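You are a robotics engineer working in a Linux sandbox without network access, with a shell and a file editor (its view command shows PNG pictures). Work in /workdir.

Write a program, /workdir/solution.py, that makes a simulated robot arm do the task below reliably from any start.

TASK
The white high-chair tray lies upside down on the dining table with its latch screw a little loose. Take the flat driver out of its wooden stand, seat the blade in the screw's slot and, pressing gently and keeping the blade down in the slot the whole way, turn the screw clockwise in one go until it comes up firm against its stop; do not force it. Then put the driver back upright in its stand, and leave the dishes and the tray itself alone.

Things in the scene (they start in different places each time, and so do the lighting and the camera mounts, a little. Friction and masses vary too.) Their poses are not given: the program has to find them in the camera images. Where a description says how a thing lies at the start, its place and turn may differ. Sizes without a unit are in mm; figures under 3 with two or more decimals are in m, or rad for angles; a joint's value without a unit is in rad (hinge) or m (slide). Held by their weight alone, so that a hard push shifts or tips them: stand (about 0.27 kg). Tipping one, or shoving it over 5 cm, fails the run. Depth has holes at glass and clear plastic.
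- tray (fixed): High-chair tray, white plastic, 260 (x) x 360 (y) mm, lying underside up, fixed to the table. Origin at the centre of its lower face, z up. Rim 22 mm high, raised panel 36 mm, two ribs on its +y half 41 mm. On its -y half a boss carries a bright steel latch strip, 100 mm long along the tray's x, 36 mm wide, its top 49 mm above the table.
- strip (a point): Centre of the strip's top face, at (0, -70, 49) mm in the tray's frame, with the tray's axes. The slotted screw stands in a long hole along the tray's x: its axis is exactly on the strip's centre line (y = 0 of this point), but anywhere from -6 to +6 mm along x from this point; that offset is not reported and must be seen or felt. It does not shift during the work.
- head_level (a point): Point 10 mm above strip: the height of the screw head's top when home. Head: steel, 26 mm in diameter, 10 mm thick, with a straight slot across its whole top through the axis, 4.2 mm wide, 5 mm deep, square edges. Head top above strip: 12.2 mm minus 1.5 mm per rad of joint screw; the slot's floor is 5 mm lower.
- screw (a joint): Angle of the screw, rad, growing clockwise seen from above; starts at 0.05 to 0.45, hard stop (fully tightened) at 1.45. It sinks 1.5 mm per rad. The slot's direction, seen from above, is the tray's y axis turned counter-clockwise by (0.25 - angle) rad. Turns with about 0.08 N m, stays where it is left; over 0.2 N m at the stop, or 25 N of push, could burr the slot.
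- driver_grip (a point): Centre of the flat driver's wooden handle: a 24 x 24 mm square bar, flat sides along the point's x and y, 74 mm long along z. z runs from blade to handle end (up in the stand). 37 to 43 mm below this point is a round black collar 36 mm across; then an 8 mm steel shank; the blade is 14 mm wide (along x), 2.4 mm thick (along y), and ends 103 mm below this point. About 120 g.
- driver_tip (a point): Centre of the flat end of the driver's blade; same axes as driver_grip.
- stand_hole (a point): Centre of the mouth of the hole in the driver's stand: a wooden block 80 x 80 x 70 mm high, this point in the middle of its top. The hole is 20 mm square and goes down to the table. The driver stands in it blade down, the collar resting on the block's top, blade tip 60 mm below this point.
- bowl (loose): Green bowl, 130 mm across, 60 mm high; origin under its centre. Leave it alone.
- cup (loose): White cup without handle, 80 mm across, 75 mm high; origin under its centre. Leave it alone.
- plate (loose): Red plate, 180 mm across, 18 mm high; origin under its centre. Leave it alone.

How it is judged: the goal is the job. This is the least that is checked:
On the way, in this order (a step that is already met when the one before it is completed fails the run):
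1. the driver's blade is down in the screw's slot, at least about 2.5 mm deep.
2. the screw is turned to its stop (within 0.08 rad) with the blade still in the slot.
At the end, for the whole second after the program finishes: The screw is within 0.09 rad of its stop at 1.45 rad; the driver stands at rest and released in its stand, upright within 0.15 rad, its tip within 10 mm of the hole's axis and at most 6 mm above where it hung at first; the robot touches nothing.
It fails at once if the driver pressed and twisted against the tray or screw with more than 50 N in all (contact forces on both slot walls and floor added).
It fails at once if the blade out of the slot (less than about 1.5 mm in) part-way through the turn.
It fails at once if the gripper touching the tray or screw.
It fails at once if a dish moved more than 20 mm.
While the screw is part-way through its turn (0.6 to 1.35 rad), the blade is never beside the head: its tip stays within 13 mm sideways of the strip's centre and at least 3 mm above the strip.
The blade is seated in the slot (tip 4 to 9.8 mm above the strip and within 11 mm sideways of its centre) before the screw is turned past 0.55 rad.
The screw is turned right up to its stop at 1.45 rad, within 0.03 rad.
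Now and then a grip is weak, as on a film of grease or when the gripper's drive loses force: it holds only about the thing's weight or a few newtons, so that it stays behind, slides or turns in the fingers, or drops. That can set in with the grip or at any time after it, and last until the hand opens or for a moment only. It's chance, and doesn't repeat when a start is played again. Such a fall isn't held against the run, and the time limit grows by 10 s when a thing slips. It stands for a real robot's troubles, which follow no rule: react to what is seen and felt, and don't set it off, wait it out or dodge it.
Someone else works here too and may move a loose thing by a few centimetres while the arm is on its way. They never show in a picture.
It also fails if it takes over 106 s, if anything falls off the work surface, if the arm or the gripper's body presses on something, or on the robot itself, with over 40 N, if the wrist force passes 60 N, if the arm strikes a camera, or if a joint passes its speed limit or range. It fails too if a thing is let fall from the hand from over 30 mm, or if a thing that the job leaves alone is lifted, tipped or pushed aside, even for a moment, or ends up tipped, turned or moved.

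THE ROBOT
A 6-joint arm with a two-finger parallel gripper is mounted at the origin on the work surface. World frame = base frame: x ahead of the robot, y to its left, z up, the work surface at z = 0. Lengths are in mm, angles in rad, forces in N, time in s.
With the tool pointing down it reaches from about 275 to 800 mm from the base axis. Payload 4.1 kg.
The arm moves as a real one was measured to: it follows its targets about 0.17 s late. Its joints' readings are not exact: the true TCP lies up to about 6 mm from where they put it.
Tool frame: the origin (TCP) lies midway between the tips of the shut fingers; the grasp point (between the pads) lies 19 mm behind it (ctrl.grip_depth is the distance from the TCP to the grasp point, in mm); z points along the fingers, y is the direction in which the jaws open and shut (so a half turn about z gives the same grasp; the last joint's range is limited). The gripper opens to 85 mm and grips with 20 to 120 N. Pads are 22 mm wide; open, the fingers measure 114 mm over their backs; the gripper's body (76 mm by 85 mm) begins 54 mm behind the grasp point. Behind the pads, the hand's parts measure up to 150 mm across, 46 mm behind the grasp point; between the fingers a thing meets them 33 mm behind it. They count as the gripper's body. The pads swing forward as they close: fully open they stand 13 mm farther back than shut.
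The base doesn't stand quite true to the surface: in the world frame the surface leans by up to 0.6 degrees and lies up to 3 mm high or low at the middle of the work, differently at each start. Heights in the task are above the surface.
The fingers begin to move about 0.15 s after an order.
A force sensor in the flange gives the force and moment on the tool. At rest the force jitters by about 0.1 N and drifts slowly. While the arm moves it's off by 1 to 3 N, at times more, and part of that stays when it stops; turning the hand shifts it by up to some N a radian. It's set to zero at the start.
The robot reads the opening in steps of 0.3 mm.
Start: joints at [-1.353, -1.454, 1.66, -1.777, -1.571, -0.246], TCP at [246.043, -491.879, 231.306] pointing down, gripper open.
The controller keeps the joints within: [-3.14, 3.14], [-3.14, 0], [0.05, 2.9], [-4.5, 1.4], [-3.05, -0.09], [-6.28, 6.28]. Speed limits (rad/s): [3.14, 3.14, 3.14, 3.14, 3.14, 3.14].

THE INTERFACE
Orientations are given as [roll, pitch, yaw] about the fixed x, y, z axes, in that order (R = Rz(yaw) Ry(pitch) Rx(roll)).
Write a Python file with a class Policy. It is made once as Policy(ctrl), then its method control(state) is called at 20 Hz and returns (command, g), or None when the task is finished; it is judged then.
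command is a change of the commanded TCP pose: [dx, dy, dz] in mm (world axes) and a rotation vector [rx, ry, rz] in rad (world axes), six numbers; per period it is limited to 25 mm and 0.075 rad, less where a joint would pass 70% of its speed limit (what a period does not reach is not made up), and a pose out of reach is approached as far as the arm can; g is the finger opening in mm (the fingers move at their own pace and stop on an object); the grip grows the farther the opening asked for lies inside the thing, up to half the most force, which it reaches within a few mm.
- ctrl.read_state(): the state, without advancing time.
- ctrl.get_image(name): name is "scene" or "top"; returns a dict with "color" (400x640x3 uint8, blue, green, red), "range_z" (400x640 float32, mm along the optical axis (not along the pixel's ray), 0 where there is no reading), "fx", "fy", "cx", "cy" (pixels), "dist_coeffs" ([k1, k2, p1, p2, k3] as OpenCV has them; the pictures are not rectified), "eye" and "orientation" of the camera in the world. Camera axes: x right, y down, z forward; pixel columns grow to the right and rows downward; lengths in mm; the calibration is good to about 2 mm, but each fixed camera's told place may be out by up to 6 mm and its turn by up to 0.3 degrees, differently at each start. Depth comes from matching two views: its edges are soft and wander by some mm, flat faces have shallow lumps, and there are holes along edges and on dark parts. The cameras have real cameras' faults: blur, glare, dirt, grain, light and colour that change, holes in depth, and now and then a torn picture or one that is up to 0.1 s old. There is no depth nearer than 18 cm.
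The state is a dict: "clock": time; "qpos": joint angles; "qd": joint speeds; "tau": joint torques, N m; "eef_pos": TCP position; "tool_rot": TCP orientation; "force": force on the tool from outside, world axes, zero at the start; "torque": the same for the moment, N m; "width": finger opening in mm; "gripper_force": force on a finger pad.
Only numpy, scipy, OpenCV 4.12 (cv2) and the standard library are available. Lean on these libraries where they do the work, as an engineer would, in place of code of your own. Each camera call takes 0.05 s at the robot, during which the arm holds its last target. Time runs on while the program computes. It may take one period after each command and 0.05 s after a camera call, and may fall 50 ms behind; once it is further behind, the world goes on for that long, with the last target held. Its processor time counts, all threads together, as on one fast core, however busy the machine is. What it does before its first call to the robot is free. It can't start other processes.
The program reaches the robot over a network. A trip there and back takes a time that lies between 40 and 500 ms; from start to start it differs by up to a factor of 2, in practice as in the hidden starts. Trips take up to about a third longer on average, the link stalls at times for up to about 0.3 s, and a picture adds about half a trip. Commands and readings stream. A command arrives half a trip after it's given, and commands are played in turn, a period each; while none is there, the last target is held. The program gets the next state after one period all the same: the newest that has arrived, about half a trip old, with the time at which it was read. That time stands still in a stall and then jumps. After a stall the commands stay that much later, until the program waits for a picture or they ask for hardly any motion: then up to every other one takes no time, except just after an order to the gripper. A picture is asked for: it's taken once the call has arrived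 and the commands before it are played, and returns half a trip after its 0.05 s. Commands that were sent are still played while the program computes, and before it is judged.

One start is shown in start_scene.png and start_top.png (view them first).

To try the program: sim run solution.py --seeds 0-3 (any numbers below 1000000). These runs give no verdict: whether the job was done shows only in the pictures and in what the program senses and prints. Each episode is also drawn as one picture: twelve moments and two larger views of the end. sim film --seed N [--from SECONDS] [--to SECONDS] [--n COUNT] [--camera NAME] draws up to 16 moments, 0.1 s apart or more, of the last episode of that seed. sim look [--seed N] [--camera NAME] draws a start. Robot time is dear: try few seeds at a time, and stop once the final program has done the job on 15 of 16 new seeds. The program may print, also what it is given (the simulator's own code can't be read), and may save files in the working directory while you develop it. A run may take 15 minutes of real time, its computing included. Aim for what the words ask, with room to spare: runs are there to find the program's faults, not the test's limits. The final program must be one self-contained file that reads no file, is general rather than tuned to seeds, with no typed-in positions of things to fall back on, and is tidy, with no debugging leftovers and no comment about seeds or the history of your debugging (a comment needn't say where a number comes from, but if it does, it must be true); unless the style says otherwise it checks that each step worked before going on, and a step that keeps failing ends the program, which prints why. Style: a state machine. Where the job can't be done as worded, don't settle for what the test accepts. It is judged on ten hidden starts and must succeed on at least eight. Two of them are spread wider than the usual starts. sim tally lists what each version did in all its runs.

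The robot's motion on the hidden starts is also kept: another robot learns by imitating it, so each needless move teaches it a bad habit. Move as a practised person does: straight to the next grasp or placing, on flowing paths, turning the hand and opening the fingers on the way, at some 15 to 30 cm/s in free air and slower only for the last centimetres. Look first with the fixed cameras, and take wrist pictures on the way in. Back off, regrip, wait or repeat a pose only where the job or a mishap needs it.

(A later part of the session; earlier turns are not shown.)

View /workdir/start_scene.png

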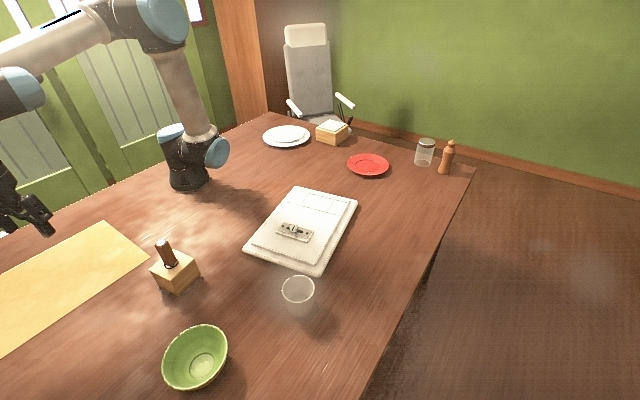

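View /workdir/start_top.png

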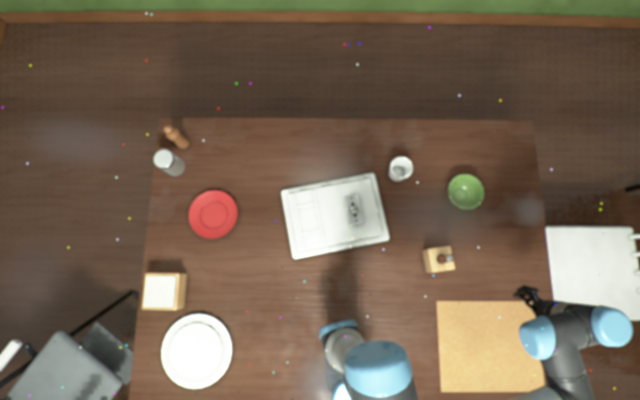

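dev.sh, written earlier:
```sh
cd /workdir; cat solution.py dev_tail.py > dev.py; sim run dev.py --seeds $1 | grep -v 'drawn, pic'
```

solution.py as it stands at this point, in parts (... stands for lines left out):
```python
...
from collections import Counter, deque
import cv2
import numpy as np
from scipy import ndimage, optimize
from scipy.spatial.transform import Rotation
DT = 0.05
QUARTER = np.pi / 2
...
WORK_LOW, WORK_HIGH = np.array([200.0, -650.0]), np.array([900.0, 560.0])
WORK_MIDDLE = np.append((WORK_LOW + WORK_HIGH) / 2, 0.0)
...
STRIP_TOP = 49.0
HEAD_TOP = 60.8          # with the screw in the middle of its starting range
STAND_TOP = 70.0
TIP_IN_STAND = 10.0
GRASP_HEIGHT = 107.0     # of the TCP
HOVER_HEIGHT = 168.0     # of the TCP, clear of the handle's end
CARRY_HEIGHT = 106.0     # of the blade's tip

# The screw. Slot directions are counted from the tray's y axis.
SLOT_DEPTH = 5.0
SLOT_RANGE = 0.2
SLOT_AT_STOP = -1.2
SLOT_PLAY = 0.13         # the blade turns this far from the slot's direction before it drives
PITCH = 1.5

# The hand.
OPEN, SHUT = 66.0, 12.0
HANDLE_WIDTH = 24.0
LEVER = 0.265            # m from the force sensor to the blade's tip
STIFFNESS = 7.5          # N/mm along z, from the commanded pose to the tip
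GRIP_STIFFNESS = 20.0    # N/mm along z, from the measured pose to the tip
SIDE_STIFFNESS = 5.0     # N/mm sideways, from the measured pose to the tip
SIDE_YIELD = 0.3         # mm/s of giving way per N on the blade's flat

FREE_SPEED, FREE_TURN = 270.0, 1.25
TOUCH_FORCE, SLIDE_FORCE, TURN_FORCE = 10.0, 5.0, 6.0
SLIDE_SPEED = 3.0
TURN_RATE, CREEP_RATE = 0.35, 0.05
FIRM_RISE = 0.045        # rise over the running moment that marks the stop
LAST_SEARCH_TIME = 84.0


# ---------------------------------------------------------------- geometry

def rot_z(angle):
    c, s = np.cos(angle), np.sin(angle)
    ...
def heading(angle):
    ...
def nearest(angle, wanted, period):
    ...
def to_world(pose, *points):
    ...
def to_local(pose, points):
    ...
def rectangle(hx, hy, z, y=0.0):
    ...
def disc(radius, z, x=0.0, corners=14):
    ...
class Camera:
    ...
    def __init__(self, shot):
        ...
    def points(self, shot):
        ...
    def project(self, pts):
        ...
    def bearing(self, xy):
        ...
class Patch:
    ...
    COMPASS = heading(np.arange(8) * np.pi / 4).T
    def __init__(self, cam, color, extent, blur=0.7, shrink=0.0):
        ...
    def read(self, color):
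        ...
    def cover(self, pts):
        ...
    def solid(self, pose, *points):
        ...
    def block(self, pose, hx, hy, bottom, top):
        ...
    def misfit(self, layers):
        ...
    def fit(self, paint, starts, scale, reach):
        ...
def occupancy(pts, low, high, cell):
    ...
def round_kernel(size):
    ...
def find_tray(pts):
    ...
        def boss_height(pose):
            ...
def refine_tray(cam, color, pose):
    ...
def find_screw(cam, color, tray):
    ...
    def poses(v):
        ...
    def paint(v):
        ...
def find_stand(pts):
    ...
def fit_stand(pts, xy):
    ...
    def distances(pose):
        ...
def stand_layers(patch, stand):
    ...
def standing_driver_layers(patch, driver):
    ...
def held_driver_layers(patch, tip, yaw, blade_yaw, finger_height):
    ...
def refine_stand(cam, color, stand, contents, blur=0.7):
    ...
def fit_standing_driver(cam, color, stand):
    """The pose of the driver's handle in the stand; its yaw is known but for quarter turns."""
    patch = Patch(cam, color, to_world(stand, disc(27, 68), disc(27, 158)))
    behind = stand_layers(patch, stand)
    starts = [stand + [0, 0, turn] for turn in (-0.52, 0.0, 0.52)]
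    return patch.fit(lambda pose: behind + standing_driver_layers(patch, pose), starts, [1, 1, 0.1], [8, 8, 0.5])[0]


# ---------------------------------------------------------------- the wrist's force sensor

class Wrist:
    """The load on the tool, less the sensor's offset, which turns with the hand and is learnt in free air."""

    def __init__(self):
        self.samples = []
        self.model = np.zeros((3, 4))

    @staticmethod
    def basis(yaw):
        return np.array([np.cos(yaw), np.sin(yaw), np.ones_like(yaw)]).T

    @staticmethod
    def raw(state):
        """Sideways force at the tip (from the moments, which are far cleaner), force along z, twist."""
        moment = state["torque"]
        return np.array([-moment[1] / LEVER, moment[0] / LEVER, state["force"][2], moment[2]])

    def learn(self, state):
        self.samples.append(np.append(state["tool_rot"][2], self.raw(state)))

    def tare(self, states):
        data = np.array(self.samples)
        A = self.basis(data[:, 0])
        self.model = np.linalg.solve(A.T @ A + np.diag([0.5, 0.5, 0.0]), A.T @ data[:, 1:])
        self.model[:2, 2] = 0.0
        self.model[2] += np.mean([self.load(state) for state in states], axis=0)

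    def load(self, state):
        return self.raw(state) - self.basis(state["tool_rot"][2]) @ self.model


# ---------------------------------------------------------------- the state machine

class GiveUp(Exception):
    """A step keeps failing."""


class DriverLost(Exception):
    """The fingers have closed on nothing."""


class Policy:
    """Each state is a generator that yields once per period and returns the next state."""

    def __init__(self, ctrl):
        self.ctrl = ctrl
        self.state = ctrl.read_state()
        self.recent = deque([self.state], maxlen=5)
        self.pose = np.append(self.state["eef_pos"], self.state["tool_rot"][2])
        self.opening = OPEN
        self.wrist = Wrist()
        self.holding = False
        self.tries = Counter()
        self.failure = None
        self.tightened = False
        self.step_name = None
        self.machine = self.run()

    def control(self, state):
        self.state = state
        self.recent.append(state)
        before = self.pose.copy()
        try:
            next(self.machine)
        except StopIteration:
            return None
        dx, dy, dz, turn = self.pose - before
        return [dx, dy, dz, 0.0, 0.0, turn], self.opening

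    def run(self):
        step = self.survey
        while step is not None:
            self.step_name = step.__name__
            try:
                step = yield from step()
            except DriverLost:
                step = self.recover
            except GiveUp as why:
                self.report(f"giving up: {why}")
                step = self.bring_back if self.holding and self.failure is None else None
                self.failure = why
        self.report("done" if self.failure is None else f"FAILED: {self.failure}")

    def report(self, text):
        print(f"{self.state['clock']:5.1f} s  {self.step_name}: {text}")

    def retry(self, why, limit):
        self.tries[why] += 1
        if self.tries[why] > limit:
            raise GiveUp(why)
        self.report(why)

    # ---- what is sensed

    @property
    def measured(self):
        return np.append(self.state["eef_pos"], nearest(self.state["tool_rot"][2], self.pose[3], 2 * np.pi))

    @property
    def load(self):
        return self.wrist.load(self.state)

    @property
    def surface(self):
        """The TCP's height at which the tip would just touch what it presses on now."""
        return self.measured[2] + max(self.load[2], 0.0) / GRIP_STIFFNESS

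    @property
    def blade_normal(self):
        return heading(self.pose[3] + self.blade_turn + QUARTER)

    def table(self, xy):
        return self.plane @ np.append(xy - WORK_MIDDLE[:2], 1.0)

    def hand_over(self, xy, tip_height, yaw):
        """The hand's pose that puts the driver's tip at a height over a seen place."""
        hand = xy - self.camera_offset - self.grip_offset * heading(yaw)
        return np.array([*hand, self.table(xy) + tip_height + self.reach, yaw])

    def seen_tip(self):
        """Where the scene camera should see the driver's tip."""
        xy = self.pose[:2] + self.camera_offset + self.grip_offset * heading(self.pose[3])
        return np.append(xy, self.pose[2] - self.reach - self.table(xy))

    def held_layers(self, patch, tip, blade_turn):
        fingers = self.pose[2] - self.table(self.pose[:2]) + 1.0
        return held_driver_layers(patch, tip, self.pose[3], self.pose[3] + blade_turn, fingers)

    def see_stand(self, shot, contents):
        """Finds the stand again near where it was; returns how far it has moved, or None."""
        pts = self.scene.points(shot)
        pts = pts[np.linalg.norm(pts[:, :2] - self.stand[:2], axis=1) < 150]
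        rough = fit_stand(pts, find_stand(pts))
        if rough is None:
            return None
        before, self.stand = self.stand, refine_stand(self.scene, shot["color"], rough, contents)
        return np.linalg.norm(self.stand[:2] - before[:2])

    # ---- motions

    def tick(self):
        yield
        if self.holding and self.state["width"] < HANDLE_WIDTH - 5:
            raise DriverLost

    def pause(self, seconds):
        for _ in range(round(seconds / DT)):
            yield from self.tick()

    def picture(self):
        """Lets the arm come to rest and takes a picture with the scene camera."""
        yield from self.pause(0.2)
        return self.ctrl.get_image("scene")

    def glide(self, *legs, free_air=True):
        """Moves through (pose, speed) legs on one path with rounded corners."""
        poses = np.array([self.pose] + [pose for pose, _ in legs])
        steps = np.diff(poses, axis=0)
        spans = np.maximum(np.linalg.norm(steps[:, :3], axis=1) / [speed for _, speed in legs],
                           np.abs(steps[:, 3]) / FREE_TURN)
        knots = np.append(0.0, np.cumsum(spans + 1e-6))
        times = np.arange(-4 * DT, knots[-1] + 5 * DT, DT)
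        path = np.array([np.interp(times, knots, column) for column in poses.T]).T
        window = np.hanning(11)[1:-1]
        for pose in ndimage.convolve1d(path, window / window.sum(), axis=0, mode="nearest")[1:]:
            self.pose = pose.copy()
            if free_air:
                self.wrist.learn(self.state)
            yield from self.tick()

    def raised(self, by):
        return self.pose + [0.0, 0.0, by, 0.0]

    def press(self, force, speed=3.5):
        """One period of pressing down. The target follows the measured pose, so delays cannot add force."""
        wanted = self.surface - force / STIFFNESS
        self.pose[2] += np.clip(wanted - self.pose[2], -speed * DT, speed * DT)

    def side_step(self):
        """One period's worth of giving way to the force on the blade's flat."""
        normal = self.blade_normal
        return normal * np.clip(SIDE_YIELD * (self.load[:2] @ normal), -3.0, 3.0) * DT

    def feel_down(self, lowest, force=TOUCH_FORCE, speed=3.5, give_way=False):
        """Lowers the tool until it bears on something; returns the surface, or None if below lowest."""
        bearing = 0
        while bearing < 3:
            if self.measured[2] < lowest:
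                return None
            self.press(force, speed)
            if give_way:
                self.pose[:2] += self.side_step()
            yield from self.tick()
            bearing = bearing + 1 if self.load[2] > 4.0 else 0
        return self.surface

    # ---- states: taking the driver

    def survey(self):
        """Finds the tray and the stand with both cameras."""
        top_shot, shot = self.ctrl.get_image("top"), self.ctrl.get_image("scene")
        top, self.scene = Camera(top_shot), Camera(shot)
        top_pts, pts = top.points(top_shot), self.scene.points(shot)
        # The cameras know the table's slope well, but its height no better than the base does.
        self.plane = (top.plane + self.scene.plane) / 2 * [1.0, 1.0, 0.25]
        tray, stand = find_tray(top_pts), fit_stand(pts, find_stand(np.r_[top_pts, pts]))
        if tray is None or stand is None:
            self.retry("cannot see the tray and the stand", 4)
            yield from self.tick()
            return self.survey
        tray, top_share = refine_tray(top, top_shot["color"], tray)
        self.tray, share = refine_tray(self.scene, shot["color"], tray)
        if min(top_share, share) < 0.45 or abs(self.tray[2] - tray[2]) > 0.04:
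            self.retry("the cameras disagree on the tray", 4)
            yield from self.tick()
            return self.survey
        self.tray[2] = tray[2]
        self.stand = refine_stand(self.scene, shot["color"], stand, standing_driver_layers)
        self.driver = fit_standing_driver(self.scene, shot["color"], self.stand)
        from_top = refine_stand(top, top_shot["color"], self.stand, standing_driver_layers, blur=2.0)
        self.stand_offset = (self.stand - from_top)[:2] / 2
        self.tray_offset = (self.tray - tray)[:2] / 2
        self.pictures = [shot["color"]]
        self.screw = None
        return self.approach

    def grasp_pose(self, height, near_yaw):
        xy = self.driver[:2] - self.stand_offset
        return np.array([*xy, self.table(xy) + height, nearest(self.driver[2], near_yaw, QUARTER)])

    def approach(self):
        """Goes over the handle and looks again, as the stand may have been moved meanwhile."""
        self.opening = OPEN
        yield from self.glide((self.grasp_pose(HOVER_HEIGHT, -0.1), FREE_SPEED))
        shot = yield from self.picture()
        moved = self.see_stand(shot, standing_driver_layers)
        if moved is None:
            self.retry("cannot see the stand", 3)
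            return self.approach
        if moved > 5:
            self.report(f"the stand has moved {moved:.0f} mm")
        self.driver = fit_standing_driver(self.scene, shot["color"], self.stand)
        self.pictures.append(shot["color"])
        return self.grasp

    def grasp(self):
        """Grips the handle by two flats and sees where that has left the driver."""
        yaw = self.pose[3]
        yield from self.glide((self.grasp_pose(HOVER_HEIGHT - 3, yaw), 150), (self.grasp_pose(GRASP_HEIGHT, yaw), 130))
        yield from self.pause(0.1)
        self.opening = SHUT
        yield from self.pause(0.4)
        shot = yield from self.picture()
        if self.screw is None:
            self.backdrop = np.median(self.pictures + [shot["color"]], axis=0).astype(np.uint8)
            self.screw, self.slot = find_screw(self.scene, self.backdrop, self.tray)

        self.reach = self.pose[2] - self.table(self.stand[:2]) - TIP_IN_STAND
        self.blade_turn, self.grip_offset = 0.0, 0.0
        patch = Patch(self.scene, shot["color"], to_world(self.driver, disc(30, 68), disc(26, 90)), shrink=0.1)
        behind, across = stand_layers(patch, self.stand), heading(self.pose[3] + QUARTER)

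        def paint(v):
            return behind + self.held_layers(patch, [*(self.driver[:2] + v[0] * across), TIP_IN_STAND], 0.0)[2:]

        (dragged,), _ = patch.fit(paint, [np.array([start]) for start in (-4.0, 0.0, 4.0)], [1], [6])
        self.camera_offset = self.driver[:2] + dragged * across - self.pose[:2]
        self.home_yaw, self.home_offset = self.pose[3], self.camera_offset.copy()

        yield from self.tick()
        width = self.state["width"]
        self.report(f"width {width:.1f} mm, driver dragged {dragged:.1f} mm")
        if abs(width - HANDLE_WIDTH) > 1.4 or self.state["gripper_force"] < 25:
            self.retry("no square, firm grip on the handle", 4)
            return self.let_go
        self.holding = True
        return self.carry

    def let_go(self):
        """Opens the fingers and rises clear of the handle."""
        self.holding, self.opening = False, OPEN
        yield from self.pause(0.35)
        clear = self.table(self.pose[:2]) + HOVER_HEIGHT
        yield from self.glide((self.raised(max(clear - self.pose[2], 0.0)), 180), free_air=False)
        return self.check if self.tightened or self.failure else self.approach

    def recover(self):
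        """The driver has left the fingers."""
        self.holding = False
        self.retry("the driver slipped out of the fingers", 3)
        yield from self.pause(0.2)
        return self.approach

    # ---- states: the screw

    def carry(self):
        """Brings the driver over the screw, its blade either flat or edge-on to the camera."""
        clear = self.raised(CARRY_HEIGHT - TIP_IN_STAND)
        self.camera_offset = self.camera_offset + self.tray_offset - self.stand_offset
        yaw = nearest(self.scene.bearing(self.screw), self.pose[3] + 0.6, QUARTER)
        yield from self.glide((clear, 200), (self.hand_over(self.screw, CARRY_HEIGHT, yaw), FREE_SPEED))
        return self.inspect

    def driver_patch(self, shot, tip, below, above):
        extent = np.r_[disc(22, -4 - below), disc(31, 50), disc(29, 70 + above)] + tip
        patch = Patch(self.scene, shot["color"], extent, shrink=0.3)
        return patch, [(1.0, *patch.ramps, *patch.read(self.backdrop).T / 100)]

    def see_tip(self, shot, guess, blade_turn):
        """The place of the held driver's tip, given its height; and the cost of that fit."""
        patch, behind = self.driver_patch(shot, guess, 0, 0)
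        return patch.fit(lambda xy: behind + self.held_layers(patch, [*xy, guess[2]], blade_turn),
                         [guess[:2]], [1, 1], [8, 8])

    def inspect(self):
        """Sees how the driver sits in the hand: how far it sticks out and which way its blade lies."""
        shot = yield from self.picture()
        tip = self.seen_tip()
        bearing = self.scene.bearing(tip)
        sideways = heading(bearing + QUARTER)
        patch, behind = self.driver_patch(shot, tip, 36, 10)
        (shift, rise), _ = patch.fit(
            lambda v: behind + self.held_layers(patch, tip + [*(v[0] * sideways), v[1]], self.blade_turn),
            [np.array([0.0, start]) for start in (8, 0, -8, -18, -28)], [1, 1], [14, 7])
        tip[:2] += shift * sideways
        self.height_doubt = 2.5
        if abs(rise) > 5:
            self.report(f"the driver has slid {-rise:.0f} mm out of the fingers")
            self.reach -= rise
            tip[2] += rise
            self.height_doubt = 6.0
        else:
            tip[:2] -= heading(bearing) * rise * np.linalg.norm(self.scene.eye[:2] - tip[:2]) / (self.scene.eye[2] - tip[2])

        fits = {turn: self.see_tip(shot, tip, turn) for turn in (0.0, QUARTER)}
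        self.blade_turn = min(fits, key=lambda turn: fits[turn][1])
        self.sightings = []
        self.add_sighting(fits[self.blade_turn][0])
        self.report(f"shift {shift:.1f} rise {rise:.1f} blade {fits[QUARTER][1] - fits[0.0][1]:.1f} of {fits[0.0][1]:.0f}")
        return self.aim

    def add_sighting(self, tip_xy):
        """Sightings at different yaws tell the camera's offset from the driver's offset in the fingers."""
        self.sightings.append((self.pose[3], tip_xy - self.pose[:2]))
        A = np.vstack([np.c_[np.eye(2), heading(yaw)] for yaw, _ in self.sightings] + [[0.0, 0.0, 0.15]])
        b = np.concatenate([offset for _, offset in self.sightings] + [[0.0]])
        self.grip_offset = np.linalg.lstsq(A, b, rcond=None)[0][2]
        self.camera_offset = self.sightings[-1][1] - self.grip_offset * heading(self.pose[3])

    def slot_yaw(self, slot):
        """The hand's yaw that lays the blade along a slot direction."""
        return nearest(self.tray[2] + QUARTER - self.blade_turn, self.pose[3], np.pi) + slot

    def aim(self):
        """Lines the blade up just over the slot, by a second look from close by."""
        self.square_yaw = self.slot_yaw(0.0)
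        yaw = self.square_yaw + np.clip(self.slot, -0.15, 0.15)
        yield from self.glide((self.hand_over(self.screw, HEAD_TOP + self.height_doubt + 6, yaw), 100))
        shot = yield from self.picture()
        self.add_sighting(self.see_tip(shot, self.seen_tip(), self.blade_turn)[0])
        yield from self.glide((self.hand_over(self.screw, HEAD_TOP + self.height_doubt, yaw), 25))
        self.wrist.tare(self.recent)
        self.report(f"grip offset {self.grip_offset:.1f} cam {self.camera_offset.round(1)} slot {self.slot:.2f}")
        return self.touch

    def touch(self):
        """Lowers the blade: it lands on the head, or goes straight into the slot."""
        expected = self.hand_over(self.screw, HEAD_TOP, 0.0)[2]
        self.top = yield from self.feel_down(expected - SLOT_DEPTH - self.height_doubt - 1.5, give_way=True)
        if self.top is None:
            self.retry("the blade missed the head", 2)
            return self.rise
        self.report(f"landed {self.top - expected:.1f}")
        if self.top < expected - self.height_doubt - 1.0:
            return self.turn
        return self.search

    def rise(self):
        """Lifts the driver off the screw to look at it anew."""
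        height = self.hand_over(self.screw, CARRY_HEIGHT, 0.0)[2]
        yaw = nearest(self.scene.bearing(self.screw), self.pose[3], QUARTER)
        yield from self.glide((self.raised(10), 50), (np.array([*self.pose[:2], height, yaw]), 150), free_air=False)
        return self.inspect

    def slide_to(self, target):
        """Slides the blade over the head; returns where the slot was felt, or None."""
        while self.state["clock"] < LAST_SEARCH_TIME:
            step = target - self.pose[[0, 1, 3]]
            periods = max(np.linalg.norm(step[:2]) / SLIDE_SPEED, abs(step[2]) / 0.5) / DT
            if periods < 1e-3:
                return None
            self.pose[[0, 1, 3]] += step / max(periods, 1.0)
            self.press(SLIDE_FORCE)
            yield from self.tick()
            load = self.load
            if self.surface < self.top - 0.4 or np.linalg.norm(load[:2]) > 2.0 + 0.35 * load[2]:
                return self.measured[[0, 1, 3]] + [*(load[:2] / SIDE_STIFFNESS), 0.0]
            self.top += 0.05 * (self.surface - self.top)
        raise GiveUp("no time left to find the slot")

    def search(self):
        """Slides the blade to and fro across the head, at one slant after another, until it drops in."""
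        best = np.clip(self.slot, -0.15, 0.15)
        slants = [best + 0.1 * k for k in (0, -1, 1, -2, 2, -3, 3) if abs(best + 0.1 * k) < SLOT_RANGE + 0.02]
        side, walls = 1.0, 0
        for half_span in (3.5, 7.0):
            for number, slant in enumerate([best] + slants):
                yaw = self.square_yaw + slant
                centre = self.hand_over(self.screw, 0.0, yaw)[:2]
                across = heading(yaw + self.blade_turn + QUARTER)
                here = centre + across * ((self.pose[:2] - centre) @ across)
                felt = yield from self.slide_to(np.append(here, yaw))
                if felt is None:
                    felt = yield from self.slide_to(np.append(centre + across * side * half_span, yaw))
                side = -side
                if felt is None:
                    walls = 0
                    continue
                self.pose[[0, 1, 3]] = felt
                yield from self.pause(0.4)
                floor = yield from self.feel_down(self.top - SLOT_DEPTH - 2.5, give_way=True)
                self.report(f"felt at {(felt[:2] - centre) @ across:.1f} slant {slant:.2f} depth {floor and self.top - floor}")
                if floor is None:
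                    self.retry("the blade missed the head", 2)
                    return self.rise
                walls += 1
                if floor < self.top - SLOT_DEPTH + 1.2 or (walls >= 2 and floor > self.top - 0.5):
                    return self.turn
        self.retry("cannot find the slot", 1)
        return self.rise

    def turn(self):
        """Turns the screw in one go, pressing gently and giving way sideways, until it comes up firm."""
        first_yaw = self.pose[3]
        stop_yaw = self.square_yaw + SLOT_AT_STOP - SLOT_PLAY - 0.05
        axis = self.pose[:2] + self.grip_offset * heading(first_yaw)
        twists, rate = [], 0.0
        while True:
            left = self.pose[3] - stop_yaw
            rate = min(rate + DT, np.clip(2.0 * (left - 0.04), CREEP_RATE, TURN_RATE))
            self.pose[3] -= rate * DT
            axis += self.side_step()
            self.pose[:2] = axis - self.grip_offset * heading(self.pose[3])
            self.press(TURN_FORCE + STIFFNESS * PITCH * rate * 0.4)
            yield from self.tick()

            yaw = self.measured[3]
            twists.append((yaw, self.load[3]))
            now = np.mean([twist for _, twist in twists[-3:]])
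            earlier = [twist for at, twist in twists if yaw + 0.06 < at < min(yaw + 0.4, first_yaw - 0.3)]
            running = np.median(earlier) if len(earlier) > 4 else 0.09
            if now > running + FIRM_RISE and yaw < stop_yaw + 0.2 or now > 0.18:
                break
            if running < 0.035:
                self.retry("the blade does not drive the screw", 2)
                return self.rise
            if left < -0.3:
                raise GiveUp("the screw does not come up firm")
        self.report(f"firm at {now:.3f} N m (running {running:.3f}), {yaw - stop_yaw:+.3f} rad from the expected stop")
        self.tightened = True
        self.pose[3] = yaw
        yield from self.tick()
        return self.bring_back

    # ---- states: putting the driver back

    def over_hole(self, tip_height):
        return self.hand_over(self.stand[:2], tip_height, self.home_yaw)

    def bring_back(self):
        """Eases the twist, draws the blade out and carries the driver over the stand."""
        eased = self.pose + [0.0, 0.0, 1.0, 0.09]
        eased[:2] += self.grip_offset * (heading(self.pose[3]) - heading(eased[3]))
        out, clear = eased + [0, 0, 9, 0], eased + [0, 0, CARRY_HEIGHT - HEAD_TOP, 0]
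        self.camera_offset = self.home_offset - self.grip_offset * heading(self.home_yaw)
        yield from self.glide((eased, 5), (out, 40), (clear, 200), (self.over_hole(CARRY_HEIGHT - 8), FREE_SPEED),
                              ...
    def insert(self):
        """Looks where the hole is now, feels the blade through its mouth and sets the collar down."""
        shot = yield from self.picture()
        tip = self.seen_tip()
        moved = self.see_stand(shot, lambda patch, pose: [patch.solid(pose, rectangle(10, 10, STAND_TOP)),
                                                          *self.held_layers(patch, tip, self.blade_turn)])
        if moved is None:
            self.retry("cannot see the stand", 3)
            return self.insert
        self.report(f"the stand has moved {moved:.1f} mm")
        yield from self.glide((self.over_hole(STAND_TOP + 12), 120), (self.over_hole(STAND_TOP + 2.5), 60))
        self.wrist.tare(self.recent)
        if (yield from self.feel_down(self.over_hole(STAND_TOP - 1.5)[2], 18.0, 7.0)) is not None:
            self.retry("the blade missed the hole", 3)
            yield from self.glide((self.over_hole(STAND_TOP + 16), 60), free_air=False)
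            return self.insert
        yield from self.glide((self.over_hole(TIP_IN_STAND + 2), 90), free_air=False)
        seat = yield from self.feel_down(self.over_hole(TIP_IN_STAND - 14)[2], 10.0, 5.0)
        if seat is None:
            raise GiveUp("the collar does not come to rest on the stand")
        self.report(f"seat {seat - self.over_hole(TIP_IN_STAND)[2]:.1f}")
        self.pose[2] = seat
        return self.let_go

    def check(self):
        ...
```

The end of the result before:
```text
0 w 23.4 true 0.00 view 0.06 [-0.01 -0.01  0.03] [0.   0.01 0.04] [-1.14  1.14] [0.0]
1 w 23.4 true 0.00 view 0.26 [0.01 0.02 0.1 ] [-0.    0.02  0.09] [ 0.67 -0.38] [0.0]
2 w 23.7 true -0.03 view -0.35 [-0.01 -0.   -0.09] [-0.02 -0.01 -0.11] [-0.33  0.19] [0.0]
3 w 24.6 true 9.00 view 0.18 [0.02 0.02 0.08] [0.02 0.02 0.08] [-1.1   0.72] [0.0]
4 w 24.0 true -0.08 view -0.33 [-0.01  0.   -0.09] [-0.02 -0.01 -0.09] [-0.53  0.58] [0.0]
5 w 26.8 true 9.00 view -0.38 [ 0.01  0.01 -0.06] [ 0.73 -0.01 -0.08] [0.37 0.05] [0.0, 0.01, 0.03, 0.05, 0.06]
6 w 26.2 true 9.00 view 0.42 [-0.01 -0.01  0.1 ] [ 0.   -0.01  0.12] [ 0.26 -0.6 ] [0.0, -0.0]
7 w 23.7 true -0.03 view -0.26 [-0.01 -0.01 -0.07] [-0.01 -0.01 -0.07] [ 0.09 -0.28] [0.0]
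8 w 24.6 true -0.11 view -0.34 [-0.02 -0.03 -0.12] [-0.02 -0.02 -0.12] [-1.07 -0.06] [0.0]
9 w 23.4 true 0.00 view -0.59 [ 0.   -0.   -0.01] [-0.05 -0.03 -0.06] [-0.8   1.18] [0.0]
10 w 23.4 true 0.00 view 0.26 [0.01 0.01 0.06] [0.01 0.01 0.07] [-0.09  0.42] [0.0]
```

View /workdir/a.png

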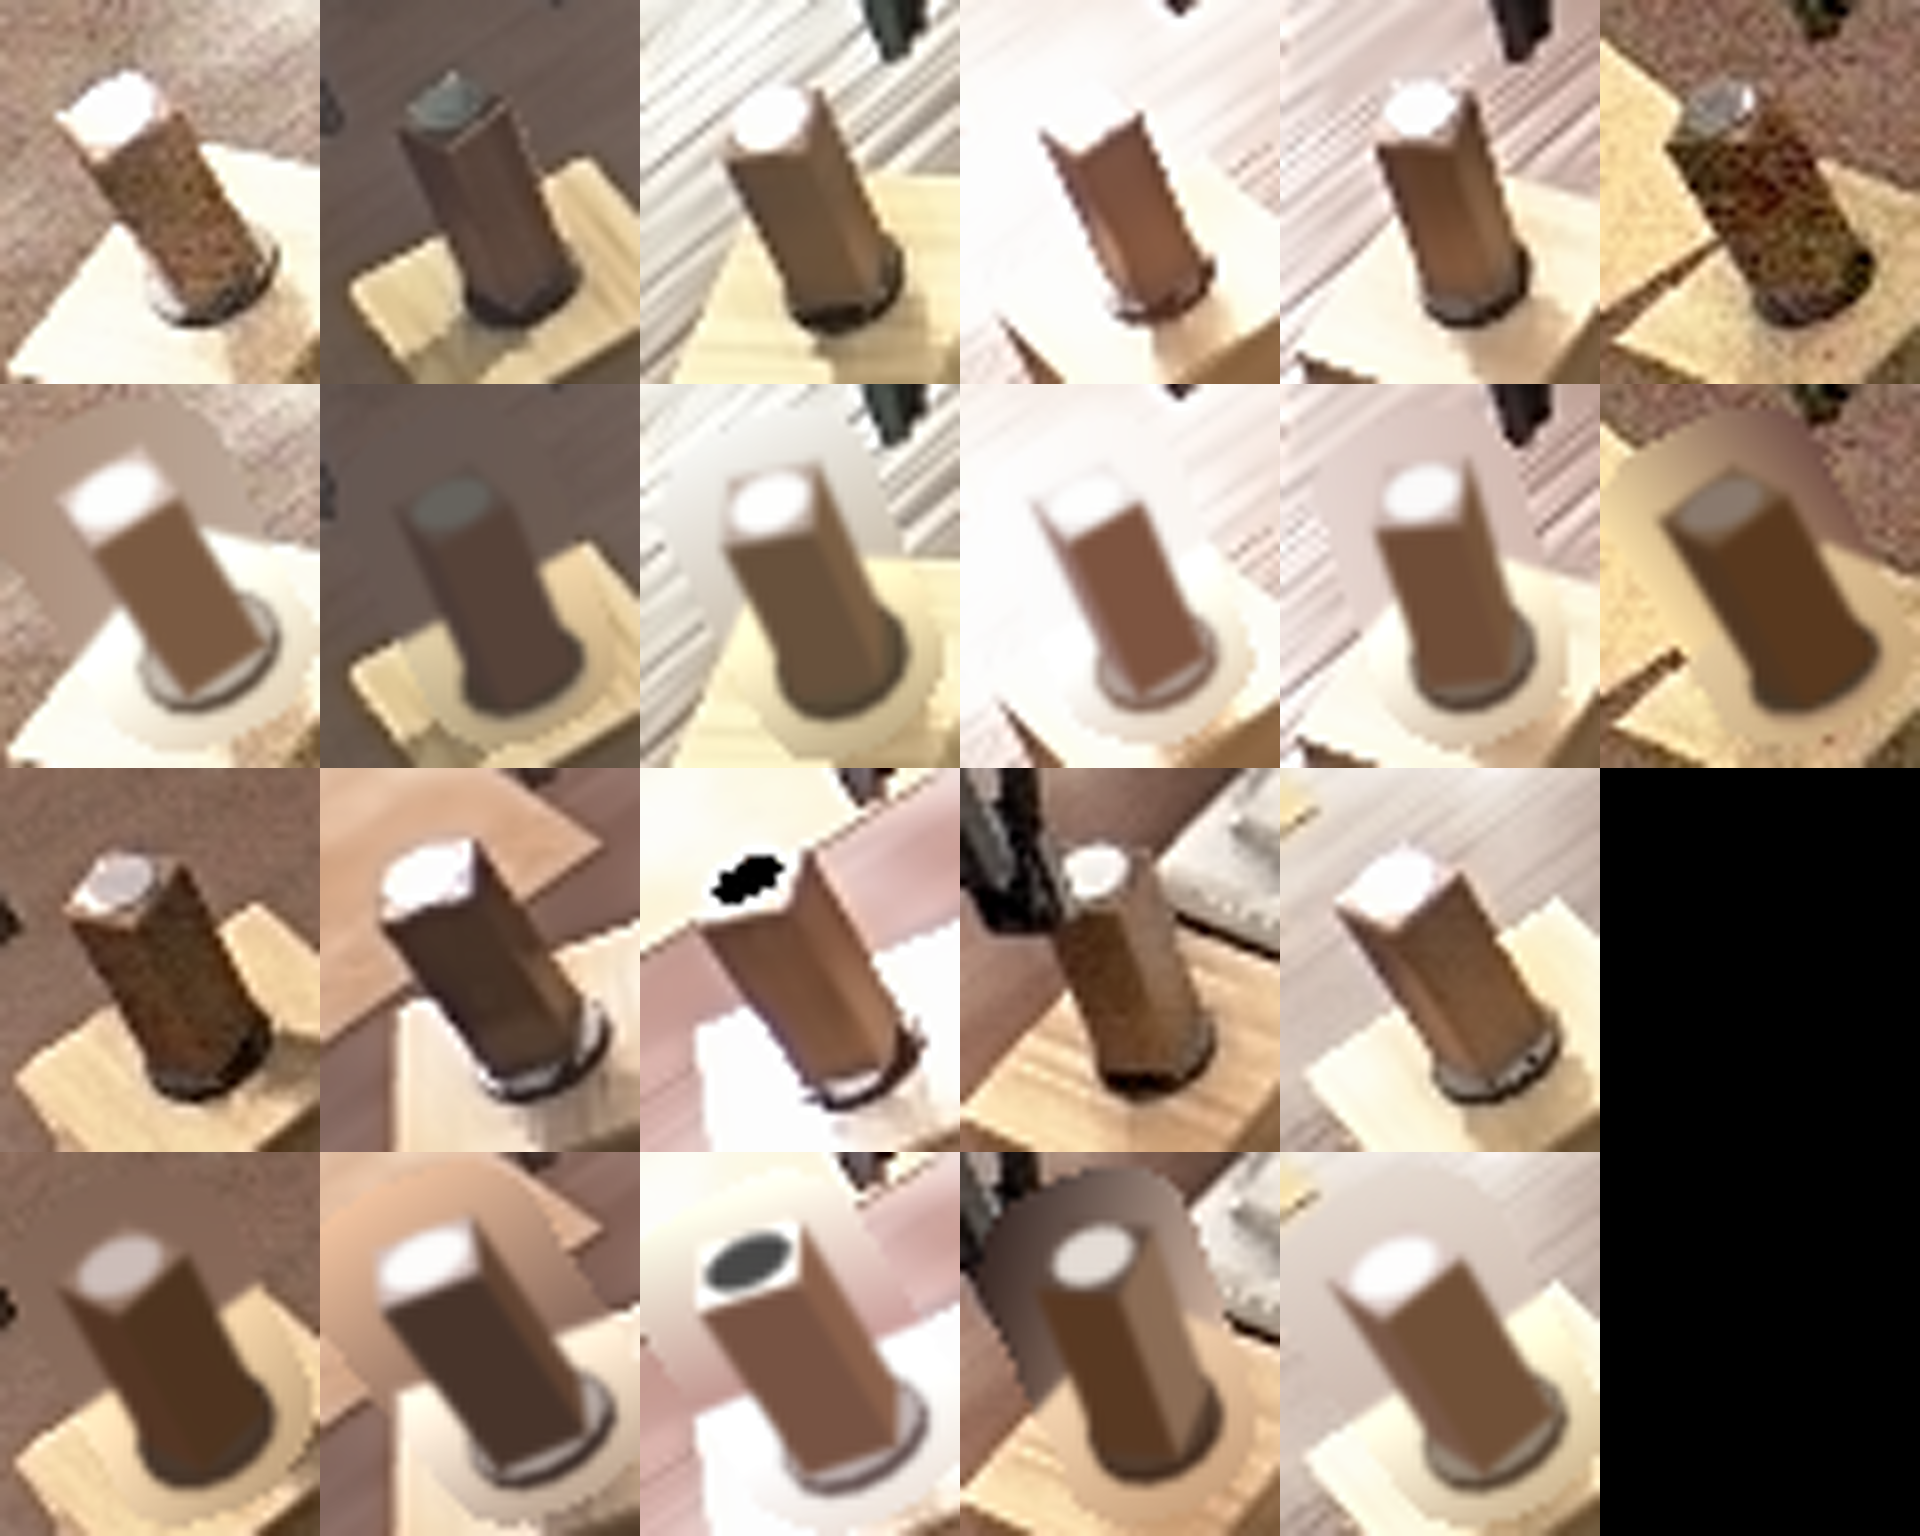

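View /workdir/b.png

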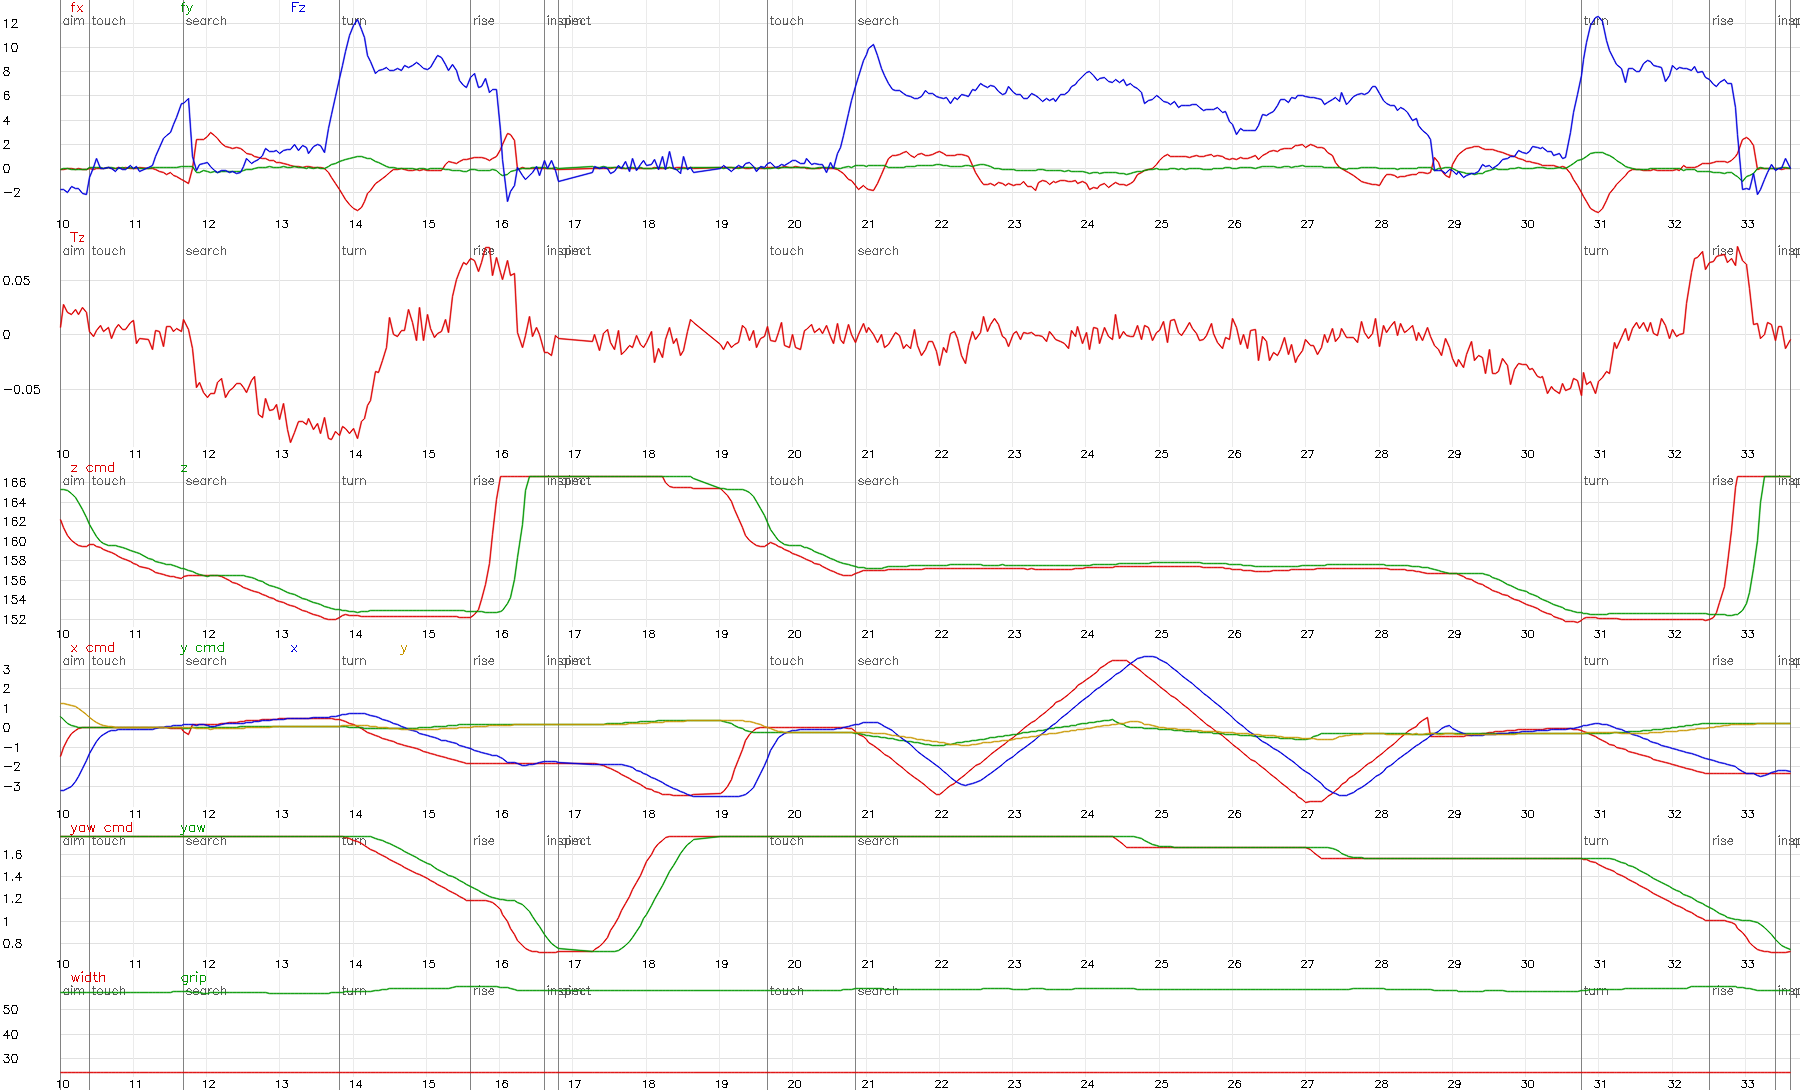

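```bash
cd /workdir; python3 - <<'E'
s=open('/workdir/solution.py').read()
def rep(a,b):
    global s
    assert s.count(a)==1,a
    s=s.replace(a,b)
def between(a,b,new):
    global s
    i=s.index(a); j=s.index(b,i); s=s[:i]+new+s[j:]
rep("disc(27, 68), disc(27, 158)))","disc(27, 68), disc(27, 158)), shrink=0.33)")
rep("PITCH = 1.5\n","WIND_UP = 0.09           # the hand turns this much farther than the blade when the screw is firm\nPITCH = 1.5\n")
rep("HANDLE_WIDTH = 24.0\n","SQUARE_WIDTH = 23.4      # the opening with the handle gripped flat\nWEAK_GRIP = 25.0\n")
rep("per N on the blade's flat\n","per N on the blade's flat\nTWIST_YIELD = 0.6        # rad/s of giving way per N m\n")
rep("HANDLE_WIDTH - 5","SQUARE_WIDTH - 4")
rep('''            self.press(force, speed)
            if give_way:
                self.pose[:2] += self.side_step()
''','''            self.pose[2] -= np.clip(self.pose[2] - self.pressing(force), 0.0, speed * DT)
            if give_way:
                self.pose[:2] += self.side_step()
                self.pose[3] += TWIST_YIELD * self.load[3] * DT
''')
between("    def press(","    def side_step",'''    def pressing(self, force):
        """The target height that gives a force. It follows the measured pose, so delays add none."""
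        return self.surface - force / STIFFNESS

    def press(self, force):
        self.pose[2] += np.clip(self.pressing(force) - self.pose[2], -3.5 * DT, 3.5 * DT)

''')
rep('''        self.driver = fit_standing_driver(self.scene, shot["color"], self.stand)
        self.pictures.append(shot["color"])
''','''        self.pictures.append(shot["color"])
        unchanged = moved < 2 and not self.tries
        color = cv2.addWeighted(self.pictures[0], 0.5, shot["color"], 0.5, 0) if unchanged else shot["color"]
        self.driver = fit_standing_driver(self.scene, color, self.stand)
''')
rep('''    def table(self, xy):''','''    @property
    def skew(self):
        """How far the handle is turned between the pads, one way or the other, by the opening."""
        excess = self.state["width"] - SQUARE_WIDTH
        return 0.0 if excess < 0.15 else 0.02 + excess / 17.0

    def table(self, xy):''')
rep('''        """Grips the handle by two flats and sees where that has left the driver."""
''','''        """Lowers the open fingers around the handle."""
''')
rep('''        yield from self.pause(0.1)
        self.opening = SHUT
''','''        yield from self.pause(0.1)
        self.last_regrip = None
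        return self.grip

    def grip(self):
        """Grips the handle by two flats and sees where that has left the driver."""
        self.opening = SHUT
''')
between('''        if abs(width - HANDLE_WIDTH)''','''    def let_go''','''        if width < SQUARE_WIDTH - 2 or self.state["gripper_force"] < WEAK_GRIP:
            self.retry("no firm grip on the handle", 3)
            return self.let_go
        if self.skew > 0.11:
            self.retry("the handle is askew in the fingers", 5)
            return self.square_up
        self.holding = True
        return self.carry

    def square_up(self):
        """Eases the fingers and turns them by the skew; the other way if that made it worse last time."""
        if self.last_regrip is None:
            view = nearest(self.pose[3] - self.scene.bearing(self.pose), 0.0, QUARTER)
            way = np.copysign(1.0, view)
        else:
            way, skew = self.last_regrip
            way = way if self.skew < skew else -way
        self.last_regrip = way, self.skew
        turned = self.pose + [0.0, 0.0, 0.0, way * min(self.skew, 0.5)]
        self.opening = 42.0
        yield from self.pause(0.2)
        yield from self.glide((turned, FREE_SPEED), free_air=False)
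        return self.grip

''')
between("    def turn(self):","    # ---- states: putting",'''    def turn(self):
        """Turns the screw in one go, pressing gently and giving way sideways, until it comes up firm."""
        first_yaw, doubt = self.pose[3], self.skew
        stop_yaw = self.square_yaw + SLOT_AT_STOP - SLOT_PLAY - WIND_UP
        axis = self.pose[:2] + self.grip_offset * heading(first_yaw)
        twists, driving = deque(maxlen=3), []
        rate, now, jammed = 0.0, 0.0, 0
        while True:
            left = self.pose[3] - stop_yaw
            rate = min(rate + DT, np.clip(2.0 * (left - 0.06 - doubt), CREEP_RATE, TURN_RATE))
            if self.load[2] < 1.5 or now > JAM_TWIST:
                rate = 0.0
            self.pose[3] -= rate * DT
            axis += self.side_step()
            self.pose[:2] = axis - self.grip_offset * heading(self.pose[3])
            self.press(TURN_FORCE + 0.4 * STIFFNESS * PITCH * rate)
            yield from self.tick()

            yaw = self.measured[3]
            twists.append(self.load[3])
            now = np.mean(twists)
            if driving or now > 0.04:
                driving.append((yaw, twists[-1]))
            elif first_yaw - yaw > 0.7:
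                self.retry("the blade does not drive the screw", 2)
                return self.rise
            earlier = [twist for at, twist in driving if 0.06 < at - yaw < 0.4]
            running = np.median(earlier) if len(earlier) > 8 else 0.09
            if now > running + FIRM_RISE and yaw < stop_yaw + 0.15 + doubt:
                break
            jammed = jammed + 1 if rate == 0.0 else 0
            if jammed * DT > 8 or left < -0.3 - self.skew:
                raise GiveUp("the screw does not come up firm at its stop")
        self.report(f"firm at {now:.3f} N m (running {running:.3f}), {yaw - stop_yaw:+.3f} rad from the expected stop")
        self.tightened = True
        self.pose[3] = yaw
        yield from self.tick()
        return self.bring_back

''')
rep("LAST_SEARCH","JAM_TWIST = 0.16\nLAST_SEARCH") if 0 else None
rep("LAST_SEARCH_TIME = 84.0","JAM_TWIST = 0.16\nLAST_SEARCH_TIME = 80.0")
rep("< SLOT_RANGE + 0.02]","< SLOT_RANGE + self.skew + 0.02]")
rep("(0, -1, 1, -2, 2, -3, 3)","(0, -1, 1, -2, 2, -3, 3, -4, 4)")
rep("self.over_hole(TIP_IN_STAND + 2), 90","self.over_hole(TIP_IN_STAND + 1.5), 90")
open('/workdir/solution.py','w').write(s)
E
bash dev.sh 3,5,6,11-15
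```

```text
seed 3: ran (29.92 s, 0.78 s of it while the program computed)
  peaks (forces smoothed over 0.04 s; joint_speed as a share of its limit): {'wrist_N': 14.67, 'joint_speed': 0.39}
  printed:
      5.1 s  grip: width 23.4 mm, driver dragged 1.1 mm
      7.6 s  inspect: shift -2.3 rise -2.3 blade 81.6 of 157
     10.4 s  aim: grip offset 1.3 cam [ 0.1 -1.4] slot 0.18
     13.0 s  touch: landed -3.8
     20.0 s  turn: firm at 0.114 N m (running 0.067), -0.006 rad from the expected stop
     22.8 s  insert: the stand has moved 0.5 mm
     26.9 s  insert: seat 0.6
     28.2 s  check: done
    log r_35456
seed 5: ran (62.56 s, 1.03 s of it while the program computed)
  peaks (forces smoothed over 0.04 s; joint_speed as a share of its limit): {'wrist_N': 16.3, 'joint_speed': 0.39}
  printed:
      5.0 s  grip: width 25.0 mm, driver dragged 1.7 mm
      5.0 s  grip: the handle is askew in the fingers
      6.8 s  grip: width 23.4 mm, driver dragged 1.6 mm
      9.5 s  inspect: the driver has slid 10 mm out of the fingers
      9.5 s  inspect: shift -2.7 rise -9.9 blade -1.4 of 591
     12.4 s  aim: grip offset -0.7 cam [ 3.3 -5.5] slot 0.14
     18.1 s  touch: landed -9.0
     20.7 s  turn: the blade does not drive the screw
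     21.9 s  inspect: shift 0.0 rise 0.8 blade -1.2 of 510
     24.8 s  aim: grip offset -0.7 cam [ 2.9 -4.9] slot 0.14
     29.1 s  touch: the blade missed the head
     30.6 s  inspect: shift 0.5 rise 1.7 blade 0.3 of 547
     33.5 s  aim: grip offset -2.1 cam [ 2.1 -2.5] slot 0.14
     38.0 s  touch: the blade missed the head
     39.4 s  inspect: shift -1.4 rise 1.8 blade -2.4 of 481
     42.4 s  aim: grip offset 1.0 cam [ 3.3 -4.7] slot 0.14
     46.7 s  touch: giving up: the blade missed the head
     51.2 s  insert: the stand has moved 0.2 mm
     59.3 s  insert: seat -9.4
     60.7 s  check: FAILED: the blade missed the head
    log r_35261
seed 6: ran (37.71 s, 0.76 s of it while the program computed)
  peaks (forces smoothed over 0.04 s; joint_speed as a share of its limit): {'wrist_N': 12.96, 'joint_speed': 0.38}
  printed:
      5.6 s  grip: width 23.7 mm, driver dragged 1.5 mm
      8.2 s  inspect: shift -4.6 rise -2.0 blade 191.9 of 206
     11.1 s  aim: grip offset 0.3 cam [ 1.4 -3. ] slot -0.00
     12.5 s  touch: landed 0.7
     18.4 s  search: felt at -0.7 slant -0.00 depth 4.876984715010423
     26.8 s  turn: firm at 0.129 N m (running 0.084), -0.048 rad from the expected stop
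     29.7 s  insert: the stand has moved 0.4 mm
     34.5 s  insert: seat 0.5
     35.8 s  check: done
    log r_38835
seed 11: ran (42.19 s, 0.85 s of it while the program computed)
  peaks (forces smoothed over 0.04 s; joint_speed as a share of its limit): {'wrist_N': 59.29, 'joint_speed': 0.3}
  printed:
      5.1 s  grip: width 23.4 mm, driver dragged 0.5 mm
      7.8 s  inspect: the driver has slid -7 mm out of the fingers
      7.8 s  inspect: shift 4.0 rise 6.8 blade 84.1 of 345
     10.2 s  aim: grip offset 9.1 cam [-5.1 -2.2] slot -0.14
     10.6 s  touch: landed 6.9
     26.9 s  search: felt at -6.2 slant -0.14 depth 4.87866885895707
     32.7 s  turn: firm at 0.129 N m (running 0.080), +0.017 rad from the expected stop
     35.7 s  insert: the stand has moved 0.5 mm
     39.1 s  insert: seat 8.8
     40.4 s  check: done
    log r_34455
seed 12: ran (56.65 s, 0.96 s of it while the program computed)
  peaks (forces smoothed over 0.04 s; joint_speed as a share of its limit): {'wrist_N': 11.6, 'joint_speed': 0.39}
  printed:
      5.5 s  grip: width 23.4 mm, driver dragged 1.4 mm
      8.3 s  inspect: the driver has slid 11 mm out of the fingers
      8.3 s  inspect: shift -0.6 rise -10.9 blade 3.0 of 310
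     11.1 s  aim: grip offset -5.9 cam [ 6.7 -0.7] slot 0.20
     16.9 s  touch: landed -11.2
     19.4 s  turn: the blade does not drive the screw
     20.6 s  inspect: shift 1.3 rise -0.9 blade 2.3 of 302
     23.4 s  aim: grip offset -2.2 cam [ 5.5 -3.9] slot 0.20
     27.2 s  touch: the blade missed the head
     28.7 s  inspect: the driver has slid -8 mm out of the fingers
     28.7 s  inspect: shift 0.9 rise 7.6 blade 41.8 of 382
     31.4 s  aim: grip offset 1.5 cam [ 3.4 -5.3] slot 0.20
     35.1 s  touch: landed -3.8
     38.2 s  search: felt at 1.0 slant 0.15 depth 4.809098206712832
     45.2 s  turn: firm at 0.134 N m (running 0.083), -0.001 rad from the expected stop
     48.3 s  insert: the stand has moved 0.3 mm
     53.6 s  insert: seat -2.9
     54.9 s  check: done
    log r_35392
seed 13: ran (29.17 s, 0.85 s of it while the program computed)
  peaks (forces smoothed over 0.04 s; joint_speed as a share of its limit): {'wrist_N': 12.64, 'joint_speed': 0.37}
  printed:
      5.3 s  grip: width 23.4 mm, driver dragged 0.4 mm
      7.5 s  inspect: shift -2.0 rise -2.4 blade 32.2 of 353
     10.0 s  aim: grip offset 1.7 cam [-1.2 -4.8] slot -0.11
     13.0 s  touch: landed -5.1
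     19.2 s  turn: firm at 0.118 N m (running 0.063), +0.003 rad from the expected stop
     21.5 s  insert: the stand has moved 0.1 mm
     26.1 s  insert: seat 0.5
     27.4 s  check: done
    log r_38396
seed 14: ran (30.56 s, 0.73 s of it while the program computed)
  peaks (forces smoothed over 0.04 s; joint_speed as a share of its limit): {'wrist_N': 10.01, 'joint_speed': 0.39}
  printed:
      5.8 s  grip: width 23.4 mm, driver dragged 2.0 mm
      8.1 s  inspect: shift -4.0 rise 0.3 blade -132.5 of 333
     11.3 s  aim: grip offset 7.1 cam [-4.   5.7] slot 0.11
     14.2 s  touch: landed -5.9
     20.8 s  turn: firm at 0.137 N m (running 0.091), +0.011 rad from the expected stop
     23.4 s  insert: the stand has moved 0.4 mm
     27.6 s  insert: seat 0.5
     28.9 s  check: done
    log r_36788
seed 15: ran (42.98 s, 0.96 s of it while the program computed)
  peaks (forces smoothed over 0.04 s; joint_speed as a share of its limit): {'wrist_N': 15.88, 'joint_speed': 0.38}
  printed:
      5.5 s  grip: width 23.4 mm, driver dragged 4.5 mm
      8.2 s  inspect: the driver has slid 6 mm out of the fingers
      8.2 s  inspect: shift 0.1 rise -6.1 blade 0.3 of 165
     10.9 s  aim: grip offset 0.2 cam [-1.   3.8] slot 0.20
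     15.9 s  touch: landed -8.3
     18.4 s  turn: the blade does not drive the screw
     19.6 s  inspect: the driver has slid -9 mm out of the fingers
     19.6 s  inspect: shift 0.4 rise 9.4 blade 62.9 of 210
     22.2 s  aim: grip offset 4.0 cam [-3.6  2.3] slot 0.20
     24.4 s  touch: landed 0.9
     26.7 s  search: felt at -1.1 slant 0.15 depth 4.781636691815294
     33.5 s  turn: firm at 0.107 N m (running 0.059), +0.006 rad from the expected stop
     36.5 s  insert: the stand has moved 0.6 mm
     40.0 s  insert: seat 4.0
     41.3 s  check: done
    log r_34763
8 run
```

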